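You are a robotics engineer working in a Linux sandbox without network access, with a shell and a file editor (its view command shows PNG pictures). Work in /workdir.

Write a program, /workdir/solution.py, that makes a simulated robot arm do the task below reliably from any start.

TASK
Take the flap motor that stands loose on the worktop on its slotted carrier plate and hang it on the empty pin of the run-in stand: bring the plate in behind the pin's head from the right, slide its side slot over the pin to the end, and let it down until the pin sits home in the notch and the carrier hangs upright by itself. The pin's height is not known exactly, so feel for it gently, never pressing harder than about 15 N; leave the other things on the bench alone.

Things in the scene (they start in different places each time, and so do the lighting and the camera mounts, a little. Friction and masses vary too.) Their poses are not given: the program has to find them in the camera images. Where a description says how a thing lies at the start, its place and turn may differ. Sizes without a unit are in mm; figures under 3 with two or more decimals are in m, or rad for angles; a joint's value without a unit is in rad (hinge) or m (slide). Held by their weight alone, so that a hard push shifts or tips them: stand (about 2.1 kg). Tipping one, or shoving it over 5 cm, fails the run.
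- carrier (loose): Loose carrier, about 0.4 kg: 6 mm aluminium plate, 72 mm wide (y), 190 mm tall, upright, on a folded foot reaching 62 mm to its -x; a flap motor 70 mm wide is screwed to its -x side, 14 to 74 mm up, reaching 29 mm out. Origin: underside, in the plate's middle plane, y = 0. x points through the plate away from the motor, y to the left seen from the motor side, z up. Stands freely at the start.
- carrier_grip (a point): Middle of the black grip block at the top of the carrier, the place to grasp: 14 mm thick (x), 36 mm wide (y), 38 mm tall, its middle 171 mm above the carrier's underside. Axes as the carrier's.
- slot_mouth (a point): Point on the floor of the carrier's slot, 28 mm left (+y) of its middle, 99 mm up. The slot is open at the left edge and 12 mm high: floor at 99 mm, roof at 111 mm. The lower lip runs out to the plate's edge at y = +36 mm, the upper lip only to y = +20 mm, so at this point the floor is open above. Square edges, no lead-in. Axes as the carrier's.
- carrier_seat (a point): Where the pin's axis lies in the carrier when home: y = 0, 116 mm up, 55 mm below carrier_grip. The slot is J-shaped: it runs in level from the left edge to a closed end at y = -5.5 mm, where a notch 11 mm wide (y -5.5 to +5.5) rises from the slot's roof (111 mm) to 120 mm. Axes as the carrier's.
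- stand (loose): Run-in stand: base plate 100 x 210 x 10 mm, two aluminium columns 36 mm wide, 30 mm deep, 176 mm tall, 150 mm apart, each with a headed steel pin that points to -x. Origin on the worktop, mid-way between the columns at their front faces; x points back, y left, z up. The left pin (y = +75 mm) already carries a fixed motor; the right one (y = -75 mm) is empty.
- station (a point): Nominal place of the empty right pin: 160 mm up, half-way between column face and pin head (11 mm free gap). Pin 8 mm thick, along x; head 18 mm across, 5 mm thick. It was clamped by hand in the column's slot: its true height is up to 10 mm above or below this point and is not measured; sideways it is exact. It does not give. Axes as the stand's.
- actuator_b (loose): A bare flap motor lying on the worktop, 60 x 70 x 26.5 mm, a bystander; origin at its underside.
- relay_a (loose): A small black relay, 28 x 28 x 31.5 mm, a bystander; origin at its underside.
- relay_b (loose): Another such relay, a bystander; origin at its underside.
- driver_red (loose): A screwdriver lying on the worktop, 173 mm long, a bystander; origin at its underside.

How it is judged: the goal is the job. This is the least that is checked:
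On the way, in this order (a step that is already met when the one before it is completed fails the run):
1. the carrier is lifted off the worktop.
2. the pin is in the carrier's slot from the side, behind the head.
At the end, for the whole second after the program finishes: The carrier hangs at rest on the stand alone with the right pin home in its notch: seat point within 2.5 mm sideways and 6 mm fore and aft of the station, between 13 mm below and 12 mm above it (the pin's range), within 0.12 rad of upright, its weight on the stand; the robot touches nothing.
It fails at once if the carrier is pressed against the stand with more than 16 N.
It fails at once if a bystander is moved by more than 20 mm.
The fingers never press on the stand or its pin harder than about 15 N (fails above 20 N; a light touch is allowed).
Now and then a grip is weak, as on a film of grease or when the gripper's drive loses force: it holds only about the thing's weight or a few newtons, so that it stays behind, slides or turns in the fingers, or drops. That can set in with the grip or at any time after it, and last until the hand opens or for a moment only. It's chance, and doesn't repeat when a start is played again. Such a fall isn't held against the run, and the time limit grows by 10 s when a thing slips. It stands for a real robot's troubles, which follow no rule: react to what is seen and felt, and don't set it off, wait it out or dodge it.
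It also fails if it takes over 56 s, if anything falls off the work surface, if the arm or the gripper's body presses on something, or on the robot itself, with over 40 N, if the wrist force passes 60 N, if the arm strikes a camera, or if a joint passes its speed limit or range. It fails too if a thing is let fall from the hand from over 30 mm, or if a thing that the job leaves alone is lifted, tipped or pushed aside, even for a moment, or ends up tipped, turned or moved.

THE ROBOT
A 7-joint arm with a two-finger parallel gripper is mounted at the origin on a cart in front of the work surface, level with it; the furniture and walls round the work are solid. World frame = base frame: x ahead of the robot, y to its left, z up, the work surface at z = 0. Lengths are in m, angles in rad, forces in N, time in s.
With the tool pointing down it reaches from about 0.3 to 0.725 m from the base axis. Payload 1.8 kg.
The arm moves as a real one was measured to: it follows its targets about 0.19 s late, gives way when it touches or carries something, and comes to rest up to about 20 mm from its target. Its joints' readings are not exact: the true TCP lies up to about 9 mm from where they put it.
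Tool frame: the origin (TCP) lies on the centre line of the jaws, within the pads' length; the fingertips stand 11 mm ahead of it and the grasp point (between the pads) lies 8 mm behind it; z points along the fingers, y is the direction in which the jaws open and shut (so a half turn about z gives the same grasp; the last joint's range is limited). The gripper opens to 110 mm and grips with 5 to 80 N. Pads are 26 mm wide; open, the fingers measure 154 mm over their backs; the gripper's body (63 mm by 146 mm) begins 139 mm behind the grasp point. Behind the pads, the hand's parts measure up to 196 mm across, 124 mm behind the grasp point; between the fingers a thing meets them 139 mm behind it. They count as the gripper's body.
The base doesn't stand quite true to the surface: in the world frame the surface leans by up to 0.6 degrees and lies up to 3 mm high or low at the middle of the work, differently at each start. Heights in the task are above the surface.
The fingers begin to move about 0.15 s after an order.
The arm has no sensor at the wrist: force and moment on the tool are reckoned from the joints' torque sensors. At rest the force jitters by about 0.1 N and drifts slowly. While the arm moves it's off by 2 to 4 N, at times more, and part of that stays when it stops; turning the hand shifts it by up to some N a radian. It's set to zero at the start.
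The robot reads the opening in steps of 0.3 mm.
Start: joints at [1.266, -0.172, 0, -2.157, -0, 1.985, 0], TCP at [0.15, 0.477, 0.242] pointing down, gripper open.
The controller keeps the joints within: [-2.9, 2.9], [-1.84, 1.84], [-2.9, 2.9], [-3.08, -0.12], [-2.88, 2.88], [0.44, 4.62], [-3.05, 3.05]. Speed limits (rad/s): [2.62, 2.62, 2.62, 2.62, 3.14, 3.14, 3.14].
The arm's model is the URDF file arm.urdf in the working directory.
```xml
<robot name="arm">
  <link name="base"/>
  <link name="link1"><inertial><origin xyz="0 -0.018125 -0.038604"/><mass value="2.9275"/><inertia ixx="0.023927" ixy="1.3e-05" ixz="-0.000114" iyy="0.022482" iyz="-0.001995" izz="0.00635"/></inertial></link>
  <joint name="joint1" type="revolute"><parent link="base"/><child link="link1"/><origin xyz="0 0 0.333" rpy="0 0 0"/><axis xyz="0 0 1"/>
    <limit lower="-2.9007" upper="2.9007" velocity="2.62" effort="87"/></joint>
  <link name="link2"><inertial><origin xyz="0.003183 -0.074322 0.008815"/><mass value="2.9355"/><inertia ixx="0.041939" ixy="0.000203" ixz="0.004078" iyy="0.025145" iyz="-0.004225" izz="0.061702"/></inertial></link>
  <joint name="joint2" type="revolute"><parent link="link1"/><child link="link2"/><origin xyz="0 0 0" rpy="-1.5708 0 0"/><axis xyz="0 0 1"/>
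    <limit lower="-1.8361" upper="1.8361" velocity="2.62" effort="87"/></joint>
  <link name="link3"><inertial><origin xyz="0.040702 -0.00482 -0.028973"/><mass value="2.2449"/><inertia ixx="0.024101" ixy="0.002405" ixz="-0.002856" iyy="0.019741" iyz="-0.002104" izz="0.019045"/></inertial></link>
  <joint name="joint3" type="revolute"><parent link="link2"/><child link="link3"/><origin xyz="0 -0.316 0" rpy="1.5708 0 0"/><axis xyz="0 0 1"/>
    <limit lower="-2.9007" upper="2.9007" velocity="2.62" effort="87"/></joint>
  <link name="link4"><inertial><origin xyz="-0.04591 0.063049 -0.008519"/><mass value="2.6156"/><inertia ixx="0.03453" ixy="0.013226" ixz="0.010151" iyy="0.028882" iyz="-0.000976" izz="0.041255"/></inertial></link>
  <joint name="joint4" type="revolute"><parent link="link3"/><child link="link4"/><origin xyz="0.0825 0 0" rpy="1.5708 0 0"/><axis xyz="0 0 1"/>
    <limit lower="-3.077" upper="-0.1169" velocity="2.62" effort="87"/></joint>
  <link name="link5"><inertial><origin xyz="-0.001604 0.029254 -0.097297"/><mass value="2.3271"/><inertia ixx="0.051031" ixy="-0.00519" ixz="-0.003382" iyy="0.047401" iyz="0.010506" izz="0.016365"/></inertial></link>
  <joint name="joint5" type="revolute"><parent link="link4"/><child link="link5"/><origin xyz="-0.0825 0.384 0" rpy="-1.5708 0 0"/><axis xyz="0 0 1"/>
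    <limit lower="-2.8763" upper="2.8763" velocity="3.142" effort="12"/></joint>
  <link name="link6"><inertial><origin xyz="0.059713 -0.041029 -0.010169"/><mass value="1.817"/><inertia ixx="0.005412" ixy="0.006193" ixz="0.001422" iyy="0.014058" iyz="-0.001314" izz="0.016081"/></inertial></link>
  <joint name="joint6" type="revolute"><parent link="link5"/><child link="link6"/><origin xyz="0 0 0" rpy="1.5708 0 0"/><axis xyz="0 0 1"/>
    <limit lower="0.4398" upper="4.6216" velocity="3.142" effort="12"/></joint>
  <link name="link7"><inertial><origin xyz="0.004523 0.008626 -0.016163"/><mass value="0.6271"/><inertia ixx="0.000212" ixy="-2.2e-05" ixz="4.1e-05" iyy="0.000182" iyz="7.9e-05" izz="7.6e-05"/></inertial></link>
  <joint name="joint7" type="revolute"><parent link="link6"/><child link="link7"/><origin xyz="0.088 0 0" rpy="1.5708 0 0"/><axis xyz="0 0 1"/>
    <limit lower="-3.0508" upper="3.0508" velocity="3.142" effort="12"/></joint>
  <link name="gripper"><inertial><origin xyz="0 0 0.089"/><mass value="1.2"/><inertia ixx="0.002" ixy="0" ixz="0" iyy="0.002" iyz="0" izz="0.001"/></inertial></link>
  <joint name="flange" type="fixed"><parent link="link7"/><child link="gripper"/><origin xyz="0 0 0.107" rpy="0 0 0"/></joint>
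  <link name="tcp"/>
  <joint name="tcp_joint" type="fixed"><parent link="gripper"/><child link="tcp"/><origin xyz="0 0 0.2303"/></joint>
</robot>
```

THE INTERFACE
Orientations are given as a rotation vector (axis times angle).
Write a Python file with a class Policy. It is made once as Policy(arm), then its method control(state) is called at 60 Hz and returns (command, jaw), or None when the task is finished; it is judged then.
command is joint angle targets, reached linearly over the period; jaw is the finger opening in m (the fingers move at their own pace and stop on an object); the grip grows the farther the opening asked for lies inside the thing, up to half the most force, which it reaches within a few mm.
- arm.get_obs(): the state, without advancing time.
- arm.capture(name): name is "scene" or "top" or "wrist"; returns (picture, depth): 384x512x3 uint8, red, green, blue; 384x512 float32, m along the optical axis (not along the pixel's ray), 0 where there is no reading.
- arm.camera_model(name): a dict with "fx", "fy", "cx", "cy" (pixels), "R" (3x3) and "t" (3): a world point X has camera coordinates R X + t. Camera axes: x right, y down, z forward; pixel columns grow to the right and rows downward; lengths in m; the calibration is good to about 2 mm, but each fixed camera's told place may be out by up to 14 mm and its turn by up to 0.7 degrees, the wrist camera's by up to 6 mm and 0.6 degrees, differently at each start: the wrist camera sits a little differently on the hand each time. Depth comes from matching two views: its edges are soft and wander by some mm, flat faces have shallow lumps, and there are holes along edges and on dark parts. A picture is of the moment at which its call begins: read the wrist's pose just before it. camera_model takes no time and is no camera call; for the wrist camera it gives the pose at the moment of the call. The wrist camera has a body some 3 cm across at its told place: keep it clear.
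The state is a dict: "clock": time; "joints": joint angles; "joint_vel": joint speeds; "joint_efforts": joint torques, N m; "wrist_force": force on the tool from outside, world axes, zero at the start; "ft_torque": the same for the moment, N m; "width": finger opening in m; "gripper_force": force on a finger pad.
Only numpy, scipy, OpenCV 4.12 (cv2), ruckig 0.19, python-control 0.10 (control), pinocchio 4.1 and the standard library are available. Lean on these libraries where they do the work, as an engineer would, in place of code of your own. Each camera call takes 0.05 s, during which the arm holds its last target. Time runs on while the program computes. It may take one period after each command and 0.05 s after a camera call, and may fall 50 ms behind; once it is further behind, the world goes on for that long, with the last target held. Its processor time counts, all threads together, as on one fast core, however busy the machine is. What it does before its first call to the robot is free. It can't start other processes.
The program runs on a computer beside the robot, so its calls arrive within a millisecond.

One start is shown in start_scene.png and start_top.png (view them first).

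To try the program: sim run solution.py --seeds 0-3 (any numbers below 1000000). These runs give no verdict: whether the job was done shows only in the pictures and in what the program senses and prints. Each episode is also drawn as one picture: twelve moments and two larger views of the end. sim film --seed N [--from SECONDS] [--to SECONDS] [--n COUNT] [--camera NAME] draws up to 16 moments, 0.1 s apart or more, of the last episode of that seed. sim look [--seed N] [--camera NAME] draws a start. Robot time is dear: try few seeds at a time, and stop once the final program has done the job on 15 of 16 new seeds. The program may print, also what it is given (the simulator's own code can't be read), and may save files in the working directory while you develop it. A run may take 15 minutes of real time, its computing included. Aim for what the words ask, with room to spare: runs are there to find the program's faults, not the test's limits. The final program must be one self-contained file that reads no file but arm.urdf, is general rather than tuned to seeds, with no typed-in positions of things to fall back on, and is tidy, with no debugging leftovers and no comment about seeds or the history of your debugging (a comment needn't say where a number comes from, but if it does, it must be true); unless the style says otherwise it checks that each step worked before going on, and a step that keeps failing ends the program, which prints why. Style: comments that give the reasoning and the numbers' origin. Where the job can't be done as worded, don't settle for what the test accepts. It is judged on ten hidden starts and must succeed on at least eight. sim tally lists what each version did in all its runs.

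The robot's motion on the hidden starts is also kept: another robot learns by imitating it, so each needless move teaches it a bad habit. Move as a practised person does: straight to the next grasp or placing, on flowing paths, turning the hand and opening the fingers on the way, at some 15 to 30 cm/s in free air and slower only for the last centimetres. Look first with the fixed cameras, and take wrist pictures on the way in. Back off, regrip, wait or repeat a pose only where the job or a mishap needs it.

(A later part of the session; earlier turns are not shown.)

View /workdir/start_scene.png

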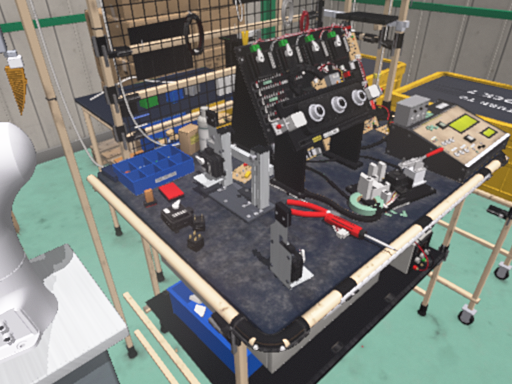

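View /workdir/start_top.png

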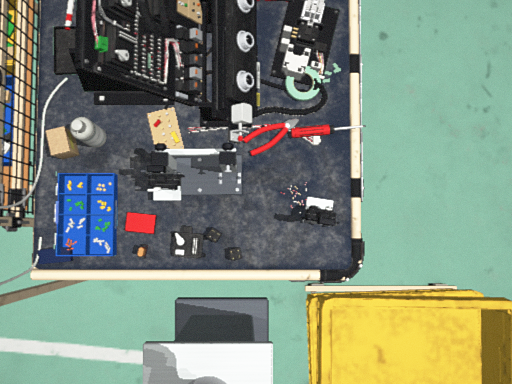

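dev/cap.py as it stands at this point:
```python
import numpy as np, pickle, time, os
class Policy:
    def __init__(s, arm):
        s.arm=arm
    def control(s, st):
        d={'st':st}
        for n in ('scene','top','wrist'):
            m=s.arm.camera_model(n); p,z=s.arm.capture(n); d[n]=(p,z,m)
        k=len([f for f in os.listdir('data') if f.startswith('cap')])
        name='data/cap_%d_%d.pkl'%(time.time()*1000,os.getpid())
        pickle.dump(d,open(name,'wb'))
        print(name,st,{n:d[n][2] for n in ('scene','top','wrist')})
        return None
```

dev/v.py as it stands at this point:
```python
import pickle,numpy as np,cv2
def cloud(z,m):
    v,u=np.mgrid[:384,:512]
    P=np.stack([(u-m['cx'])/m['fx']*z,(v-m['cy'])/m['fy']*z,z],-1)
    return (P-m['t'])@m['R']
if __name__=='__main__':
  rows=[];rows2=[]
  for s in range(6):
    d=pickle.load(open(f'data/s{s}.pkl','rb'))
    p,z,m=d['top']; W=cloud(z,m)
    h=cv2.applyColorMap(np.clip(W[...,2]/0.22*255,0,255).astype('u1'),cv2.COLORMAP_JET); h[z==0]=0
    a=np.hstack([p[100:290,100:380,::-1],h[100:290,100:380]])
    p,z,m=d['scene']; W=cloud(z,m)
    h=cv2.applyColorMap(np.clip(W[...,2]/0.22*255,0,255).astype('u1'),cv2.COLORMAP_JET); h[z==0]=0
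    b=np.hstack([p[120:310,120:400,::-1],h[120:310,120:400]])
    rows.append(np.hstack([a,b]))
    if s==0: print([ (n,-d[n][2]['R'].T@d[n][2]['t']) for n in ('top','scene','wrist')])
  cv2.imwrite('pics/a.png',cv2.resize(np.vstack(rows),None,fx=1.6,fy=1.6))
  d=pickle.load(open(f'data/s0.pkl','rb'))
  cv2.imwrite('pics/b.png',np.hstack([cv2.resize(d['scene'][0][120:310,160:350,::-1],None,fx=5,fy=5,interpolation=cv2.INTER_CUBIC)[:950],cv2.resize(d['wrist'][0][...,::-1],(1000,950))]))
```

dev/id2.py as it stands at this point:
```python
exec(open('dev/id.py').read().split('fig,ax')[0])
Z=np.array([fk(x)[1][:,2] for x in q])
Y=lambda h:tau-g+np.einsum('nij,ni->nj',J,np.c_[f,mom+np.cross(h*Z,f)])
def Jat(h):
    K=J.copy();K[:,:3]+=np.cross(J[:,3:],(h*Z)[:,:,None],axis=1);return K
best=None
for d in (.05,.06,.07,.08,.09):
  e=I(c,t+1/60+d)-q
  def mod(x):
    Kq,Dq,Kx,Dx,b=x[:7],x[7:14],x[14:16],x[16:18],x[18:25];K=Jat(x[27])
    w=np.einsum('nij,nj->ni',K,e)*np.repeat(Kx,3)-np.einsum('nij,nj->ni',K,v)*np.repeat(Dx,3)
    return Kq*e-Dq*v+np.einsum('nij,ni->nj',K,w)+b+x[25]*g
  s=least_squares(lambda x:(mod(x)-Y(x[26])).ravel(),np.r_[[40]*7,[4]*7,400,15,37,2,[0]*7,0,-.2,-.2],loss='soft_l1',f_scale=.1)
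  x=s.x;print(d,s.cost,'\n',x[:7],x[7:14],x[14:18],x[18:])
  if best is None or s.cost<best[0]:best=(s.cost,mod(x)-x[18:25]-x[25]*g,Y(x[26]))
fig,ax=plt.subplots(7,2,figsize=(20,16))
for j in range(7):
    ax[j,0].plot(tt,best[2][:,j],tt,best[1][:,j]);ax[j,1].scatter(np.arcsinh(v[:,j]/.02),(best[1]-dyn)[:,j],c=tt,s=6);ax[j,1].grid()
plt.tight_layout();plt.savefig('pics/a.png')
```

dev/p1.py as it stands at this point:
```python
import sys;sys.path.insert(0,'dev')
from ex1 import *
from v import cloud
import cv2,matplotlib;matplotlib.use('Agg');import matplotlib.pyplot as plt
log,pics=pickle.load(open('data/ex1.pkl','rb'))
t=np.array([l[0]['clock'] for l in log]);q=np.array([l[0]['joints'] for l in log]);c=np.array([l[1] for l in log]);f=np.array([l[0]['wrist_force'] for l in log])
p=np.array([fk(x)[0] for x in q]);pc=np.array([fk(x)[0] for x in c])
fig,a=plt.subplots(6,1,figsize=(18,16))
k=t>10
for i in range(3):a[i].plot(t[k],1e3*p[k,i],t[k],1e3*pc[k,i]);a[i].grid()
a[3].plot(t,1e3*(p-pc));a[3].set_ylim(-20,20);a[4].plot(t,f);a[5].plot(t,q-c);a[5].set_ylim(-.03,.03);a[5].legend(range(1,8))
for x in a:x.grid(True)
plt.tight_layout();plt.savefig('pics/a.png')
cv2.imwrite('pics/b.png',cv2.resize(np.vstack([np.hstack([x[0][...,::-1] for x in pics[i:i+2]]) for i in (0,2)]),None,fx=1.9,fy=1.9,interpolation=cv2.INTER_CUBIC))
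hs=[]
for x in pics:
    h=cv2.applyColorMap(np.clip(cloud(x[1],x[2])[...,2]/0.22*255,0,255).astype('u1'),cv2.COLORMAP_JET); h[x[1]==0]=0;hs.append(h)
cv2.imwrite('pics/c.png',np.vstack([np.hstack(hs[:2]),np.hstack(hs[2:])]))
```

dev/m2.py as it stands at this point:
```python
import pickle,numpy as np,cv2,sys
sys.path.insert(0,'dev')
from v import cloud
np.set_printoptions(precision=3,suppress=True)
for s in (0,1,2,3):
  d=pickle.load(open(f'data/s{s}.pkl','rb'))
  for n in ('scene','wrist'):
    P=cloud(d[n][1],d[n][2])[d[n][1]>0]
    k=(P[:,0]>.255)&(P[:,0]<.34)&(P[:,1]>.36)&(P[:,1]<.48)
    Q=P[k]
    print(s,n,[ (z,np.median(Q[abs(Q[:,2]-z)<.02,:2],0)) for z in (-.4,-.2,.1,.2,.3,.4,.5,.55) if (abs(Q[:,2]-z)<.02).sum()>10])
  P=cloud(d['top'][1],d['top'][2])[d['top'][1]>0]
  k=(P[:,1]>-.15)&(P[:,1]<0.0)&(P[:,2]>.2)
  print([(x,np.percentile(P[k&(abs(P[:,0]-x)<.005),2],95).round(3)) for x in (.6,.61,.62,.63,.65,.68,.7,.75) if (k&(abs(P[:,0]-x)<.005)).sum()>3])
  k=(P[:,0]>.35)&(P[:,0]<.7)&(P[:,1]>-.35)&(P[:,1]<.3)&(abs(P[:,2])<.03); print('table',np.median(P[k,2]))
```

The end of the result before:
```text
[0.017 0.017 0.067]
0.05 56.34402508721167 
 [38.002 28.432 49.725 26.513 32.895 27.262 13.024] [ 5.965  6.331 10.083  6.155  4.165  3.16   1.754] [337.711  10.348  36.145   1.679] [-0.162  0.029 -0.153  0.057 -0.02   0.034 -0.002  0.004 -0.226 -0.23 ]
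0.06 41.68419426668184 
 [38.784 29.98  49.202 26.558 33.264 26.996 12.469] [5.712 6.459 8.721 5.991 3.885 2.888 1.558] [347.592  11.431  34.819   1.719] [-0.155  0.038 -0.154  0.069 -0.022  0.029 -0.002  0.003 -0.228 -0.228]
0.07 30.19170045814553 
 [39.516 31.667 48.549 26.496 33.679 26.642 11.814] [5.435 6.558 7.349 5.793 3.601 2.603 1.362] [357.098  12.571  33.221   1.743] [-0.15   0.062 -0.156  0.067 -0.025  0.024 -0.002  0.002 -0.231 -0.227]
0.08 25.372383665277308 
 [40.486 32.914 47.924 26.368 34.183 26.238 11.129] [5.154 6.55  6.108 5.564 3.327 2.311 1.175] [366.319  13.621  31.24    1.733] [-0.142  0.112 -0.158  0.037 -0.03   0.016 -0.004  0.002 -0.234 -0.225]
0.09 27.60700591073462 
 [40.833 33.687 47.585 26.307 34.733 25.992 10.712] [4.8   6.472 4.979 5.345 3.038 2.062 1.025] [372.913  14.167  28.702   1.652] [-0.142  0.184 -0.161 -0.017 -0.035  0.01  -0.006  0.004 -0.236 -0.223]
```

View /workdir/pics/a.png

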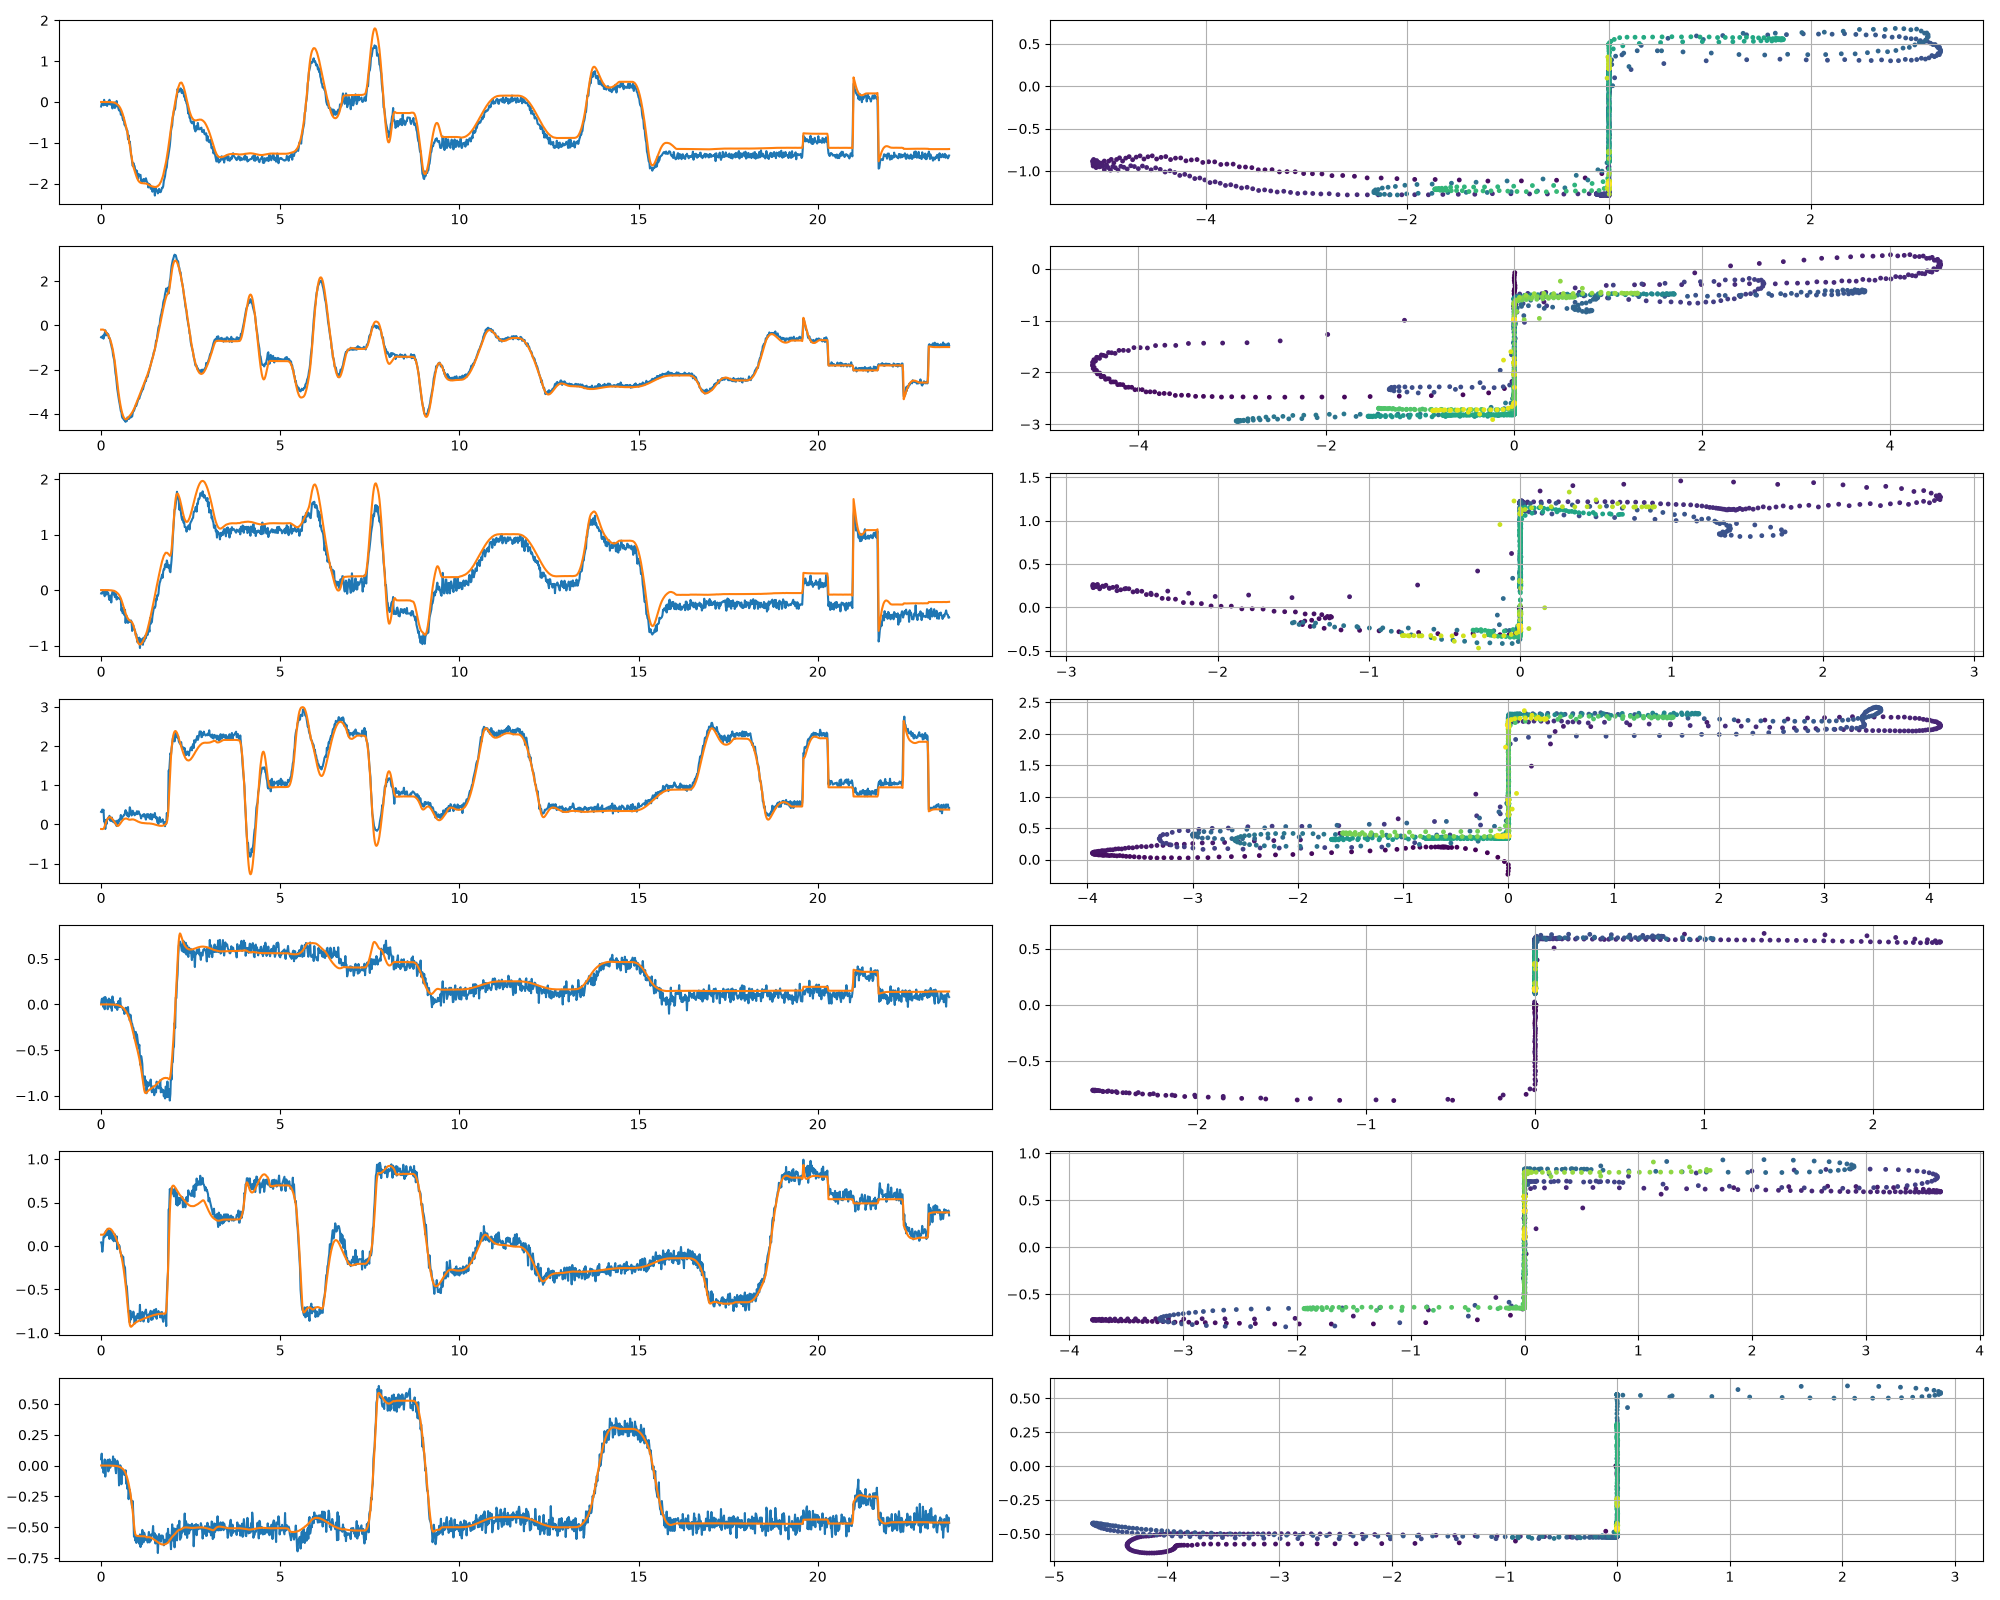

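```bash
cd /workdir; cat > dev/id3.py <<'E'
exec(open('dev/id2.py').read().split('best=None')[0])
K=Jat(-.2303);y=Y(-.2303)
Kq=np.array([40,30,50,25,35,25,10.]);Dq=np.array([4,6,5,5,3,2,1.]);Kx=np.repeat([400,15.],3);Dx=np.repeat([37,2.],3)
def mod(d,v):
    e=I(c,t+1/60+d)-q
    return Kq*e-Dq*v+np.einsum('nij,ni->nj',K,np.einsum('nij,nj->ni',K,e)*Kx-np.einsum('nij,nj->ni',K,v)*Dx)
for d in (.07,.075,.08,.0833,.085,.09,.095,.1): print(d,(mod(d,v0)-y).std(0),(mod(d,v)-y).std(0))
m=mod(.0833,v)
r=y-mod(.0833,v0)
w=np.array([np.linalg.lstsq(k.T,x,rcond=None)[0] for k,x in zip(K,r)])
fig,ax=plt.subplots(3,1,figsize=(18,10));ax[0].plot(tt,r);ax[1].plot(tt,w[:,:3]);ax[2].plot(tt,f);plt.savefig('pics/a.png')
for j in range(7):
    k=abs(v[:,j])>.01
    A=np.c_[np.sign(v[k,j]),np.ones(k.sum()),v[k,j],a[k,j]];x=np.linalg.lstsq(A,(m-dyn)[k,j],rcond=None)[0];print(j,x,(A@x-(m-dyn)[k,j]).std())
import cv2
z=lambda im,x,y,w,h,s:cv2.resize(im[y:y+h,x:x+w,::-1],None,fx=s,fy=s,interpolation=cv2.INTER_CUBIC)
gam=lambda im:(255*(im/255.)**.6).astype('u1')
cv2.imwrite('pics/b.png',np.vstack([np.hstack([z(gam(pics[0][0]),190,110,140,120,7),z(gam(pics[1][0]),190,125,140,120,7)]),np.hstack([z(gam(pics[2][0]),220,20,140,120,7),z(gam(pics[3][0]),220,90,140,120,7)])]))
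E
python3 dev/id3.py
```

View /workdir/pics/a.png

View /workdir/pics/b.png

```text
[0.017 0.017 0.067]
0.07 [0.488 0.195 0.183 0.184 0.074 0.084 0.06 ] [0.488 0.196 0.181 0.178 0.074 0.083 0.058]
0.075 [0.364 0.154 0.149 0.152 0.071 0.074 0.052] [0.364 0.153 0.147 0.146 0.07  0.072 0.051]
0.08 [0.247 0.137 0.156 0.136 0.071 0.07  0.056] [0.247 0.133 0.154 0.13  0.07  0.068 0.056]
0.0833 [0.182 0.144 0.182 0.136 0.073 0.071 0.063] [0.181 0.138 0.18  0.131 0.072 0.069 0.064]
0.085 [0.154 0.151 0.198 0.137 0.074 0.072 0.068] [0.153 0.144 0.196 0.132 0.074 0.071 0.07 ]
0.09 [0.138 0.186 0.258 0.153 0.08  0.081 0.087] [0.136 0.178 0.256 0.149 0.08  0.079 0.088]
0.095 [0.22  0.236 0.327 0.184 0.088 0.094 0.107] [0.219 0.228 0.325 0.181 0.088 0.093 0.109]
0.1 [0.335 0.294 0.4   0.224 0.098 0.11  0.13 ] [0.334 0.287 0.398 0.222 0.098 0.109 0.132]
0 [ 0.807 -0.364  0.337 -0.08 ] 0.12481108280888058
1 [ 1.111 -1.527 -0.336  0.15 ] 0.3481815581222358
2 [ 0.628  0.684 -0.734  0.475] 0.4100686689811119
3 [ 0.928  1.324  0.304 -0.074] 0.12930943703117867
4 [ 0.707 -0.05  -0.066  0.092] 0.03197162457386447
5 [ 0.723  0.017 -0.027  0.008] 0.1026627252876507
6 [ 0.565 -0.001 -0.112  0.018] 0.12795851393411475
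```

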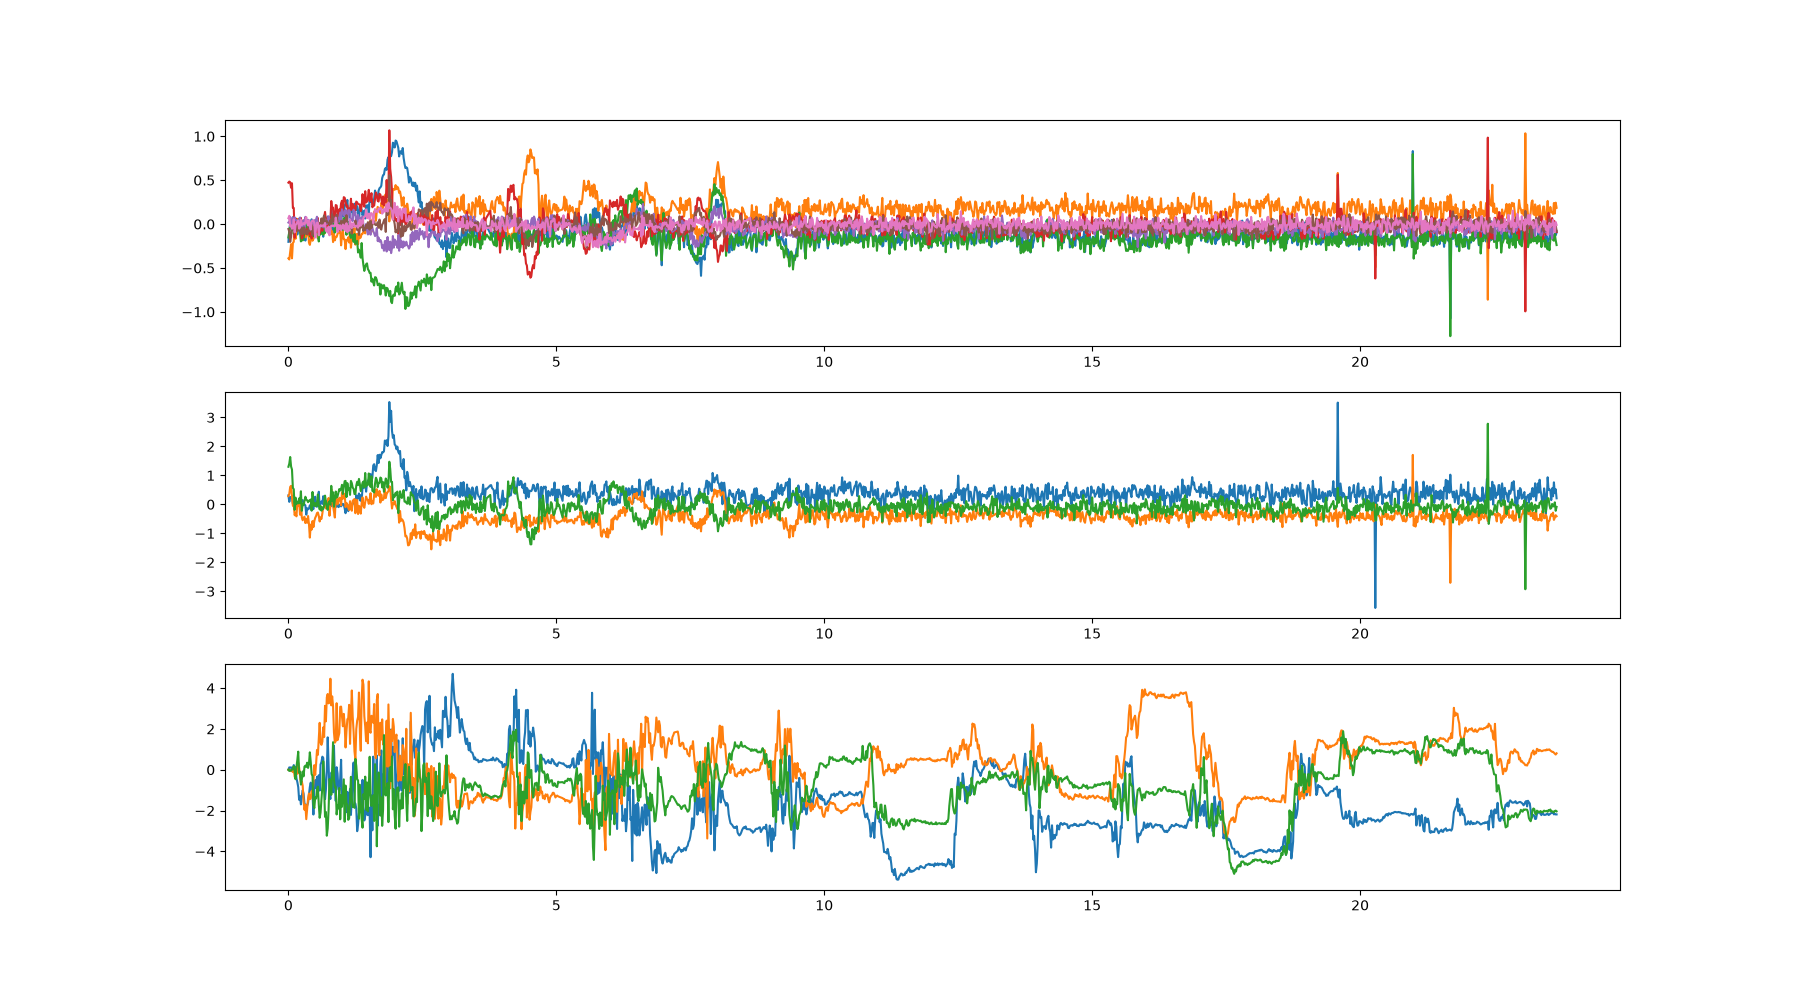

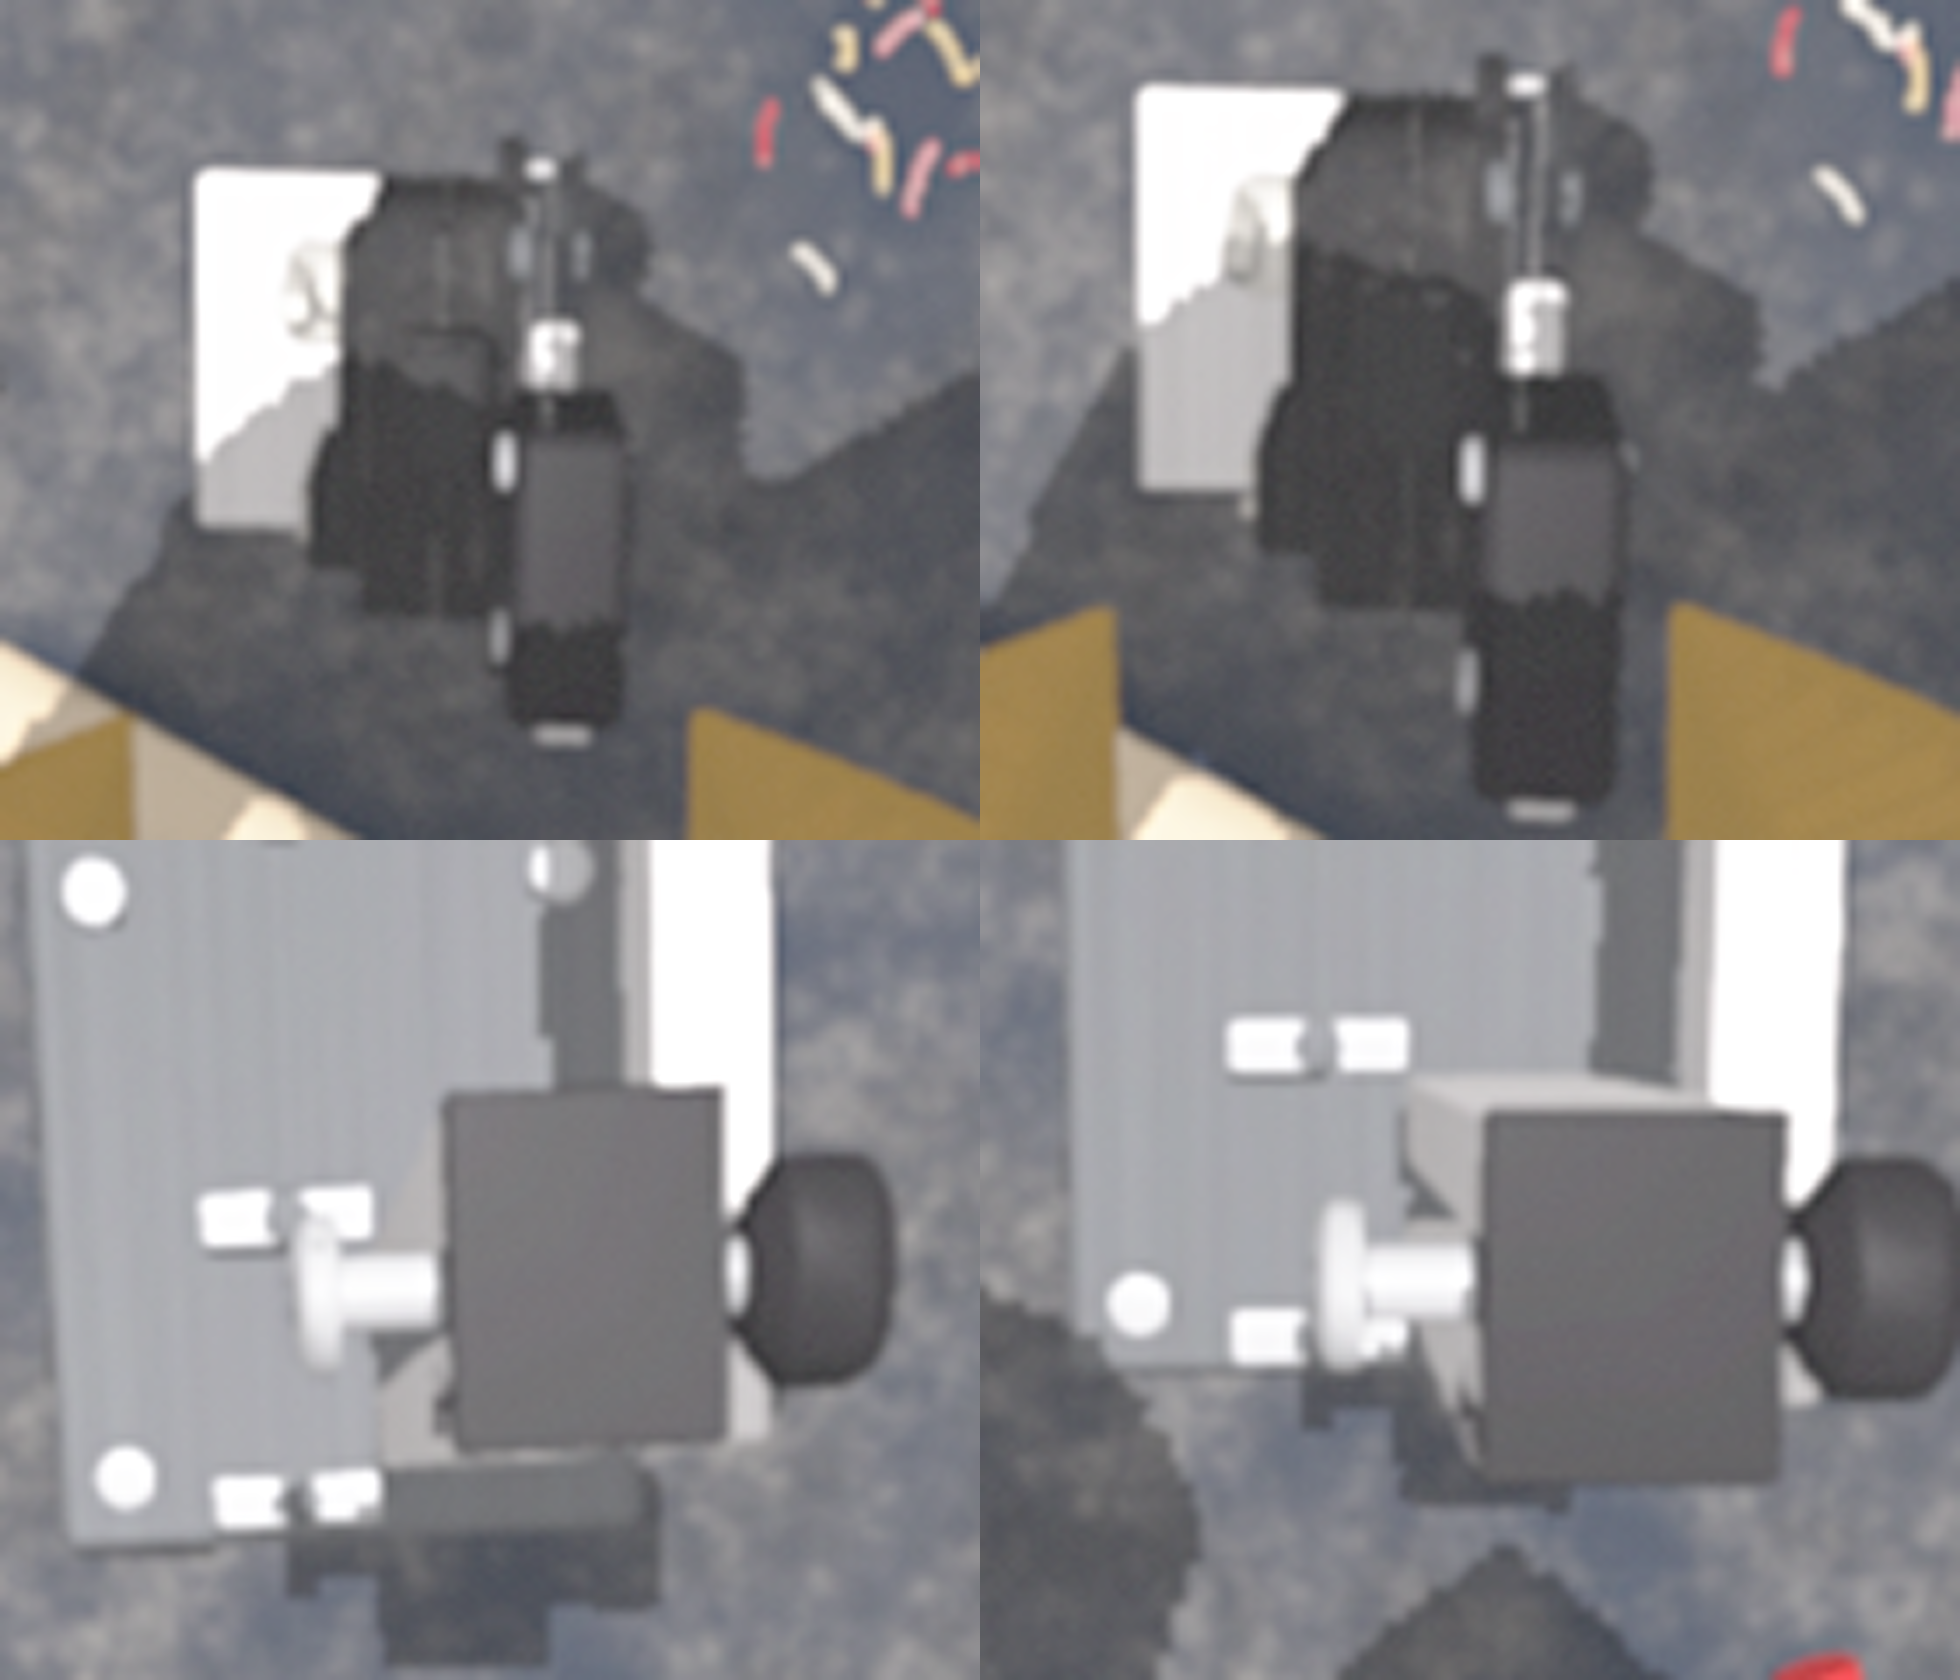

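```bash
cd /workdir; sed -i "s/print(name,st,.*/print(name)/" dev/cap.py; sim run dev/cap.py --seeds 6-17 > /tmp/o.txt; python3 - <<'E'
import re,os
for s,n in re.findall(r'seed (\d+): ran.*?(data/cap\S+)',open('/tmp/o.txt').read(),re.S): os.rename(n,f'data/s{s}.pkl')
E
cat > dev/c1.py <<'E'
import pickle,numpy as np,cv2,sys
sys.path.insert(0,'dev')
from v import cloud
rows=[]
for s in range(18):
    d=pickle.load(open(f'data/s{s}.pkl','rb'))
    p,z,m=d['top'];W=cloud(z,m)
    k=(z>0)&(W[...,0]>.35)&(W[...,0]<.7)&(W[...,1]>-.35)&(W[...,1]<.3)&(abs(W[...,2])<.03)
    h=W[...,2]-np.median(W[k,2])
    k=(z>0)&(W[...,0]>.33)&(W[...,0]<.58)&(W[...,1]<-.1)&(W[...,1]>-.35)&(h>.045)
    v,u=np.median(np.argwhere(k),0).astype(int)
    print(s,np.median(W[k],0).round(3),h[k].max().round(3))
    c=cv2.applyColorMap(np.clip(h/0.22*255,0,255).astype('u1'),cv2.COLORMAP_JET); c[z==0]=0
    rows.append(np.hstack([x[v-32:v+32,u-32:u+32] for x in (p[...,::-1],c)]))
cv2.imwrite('pics/a.png',cv2.resize(np.vstack([np.hstack(rows[i:i+3]) for i in range(0,18,3)]),None,fx=4.5,fy=4.5,interpolation=cv2.INTER_NEAREST))
E
python3 dev/c1.py
```

View /workdir/pics/a.png

```text
0 [ 0.431 -0.175  0.072] 0.18
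1 [ 0.48  -0.194  0.067] 0.176
2 [ 0.499 -0.207  0.089] 0.175
3 [ 0.514 -0.218  0.079] 0.181
4 [ 0.467 -0.131  0.061] 0.181
5 [ 0.507 -0.159  0.067] 0.182
6 [ 0.446 -0.186  0.077] 0.175
7 [ 0.529 -0.263  0.076] 0.175
8 [ 0.521 -0.124  0.082] 0.188
9 [ 0.535 -0.203  0.083] 0.177
10 [ 0.513 -0.235  0.128] 0.176
11 [ 0.472 -0.198  0.071] 0.175
12 [ 0.457 -0.26   0.071] 0.175
13 [ 0.424 -0.221  0.078] 0.181
14 [ 0.517 -0.182  0.079] 0.184
15 [ 0.456 -0.224  0.077] 0.185
16 [ 0.469 -0.24   0.073] 0.18
17 [ 0.461 -0.179  0.073] 0.18
```

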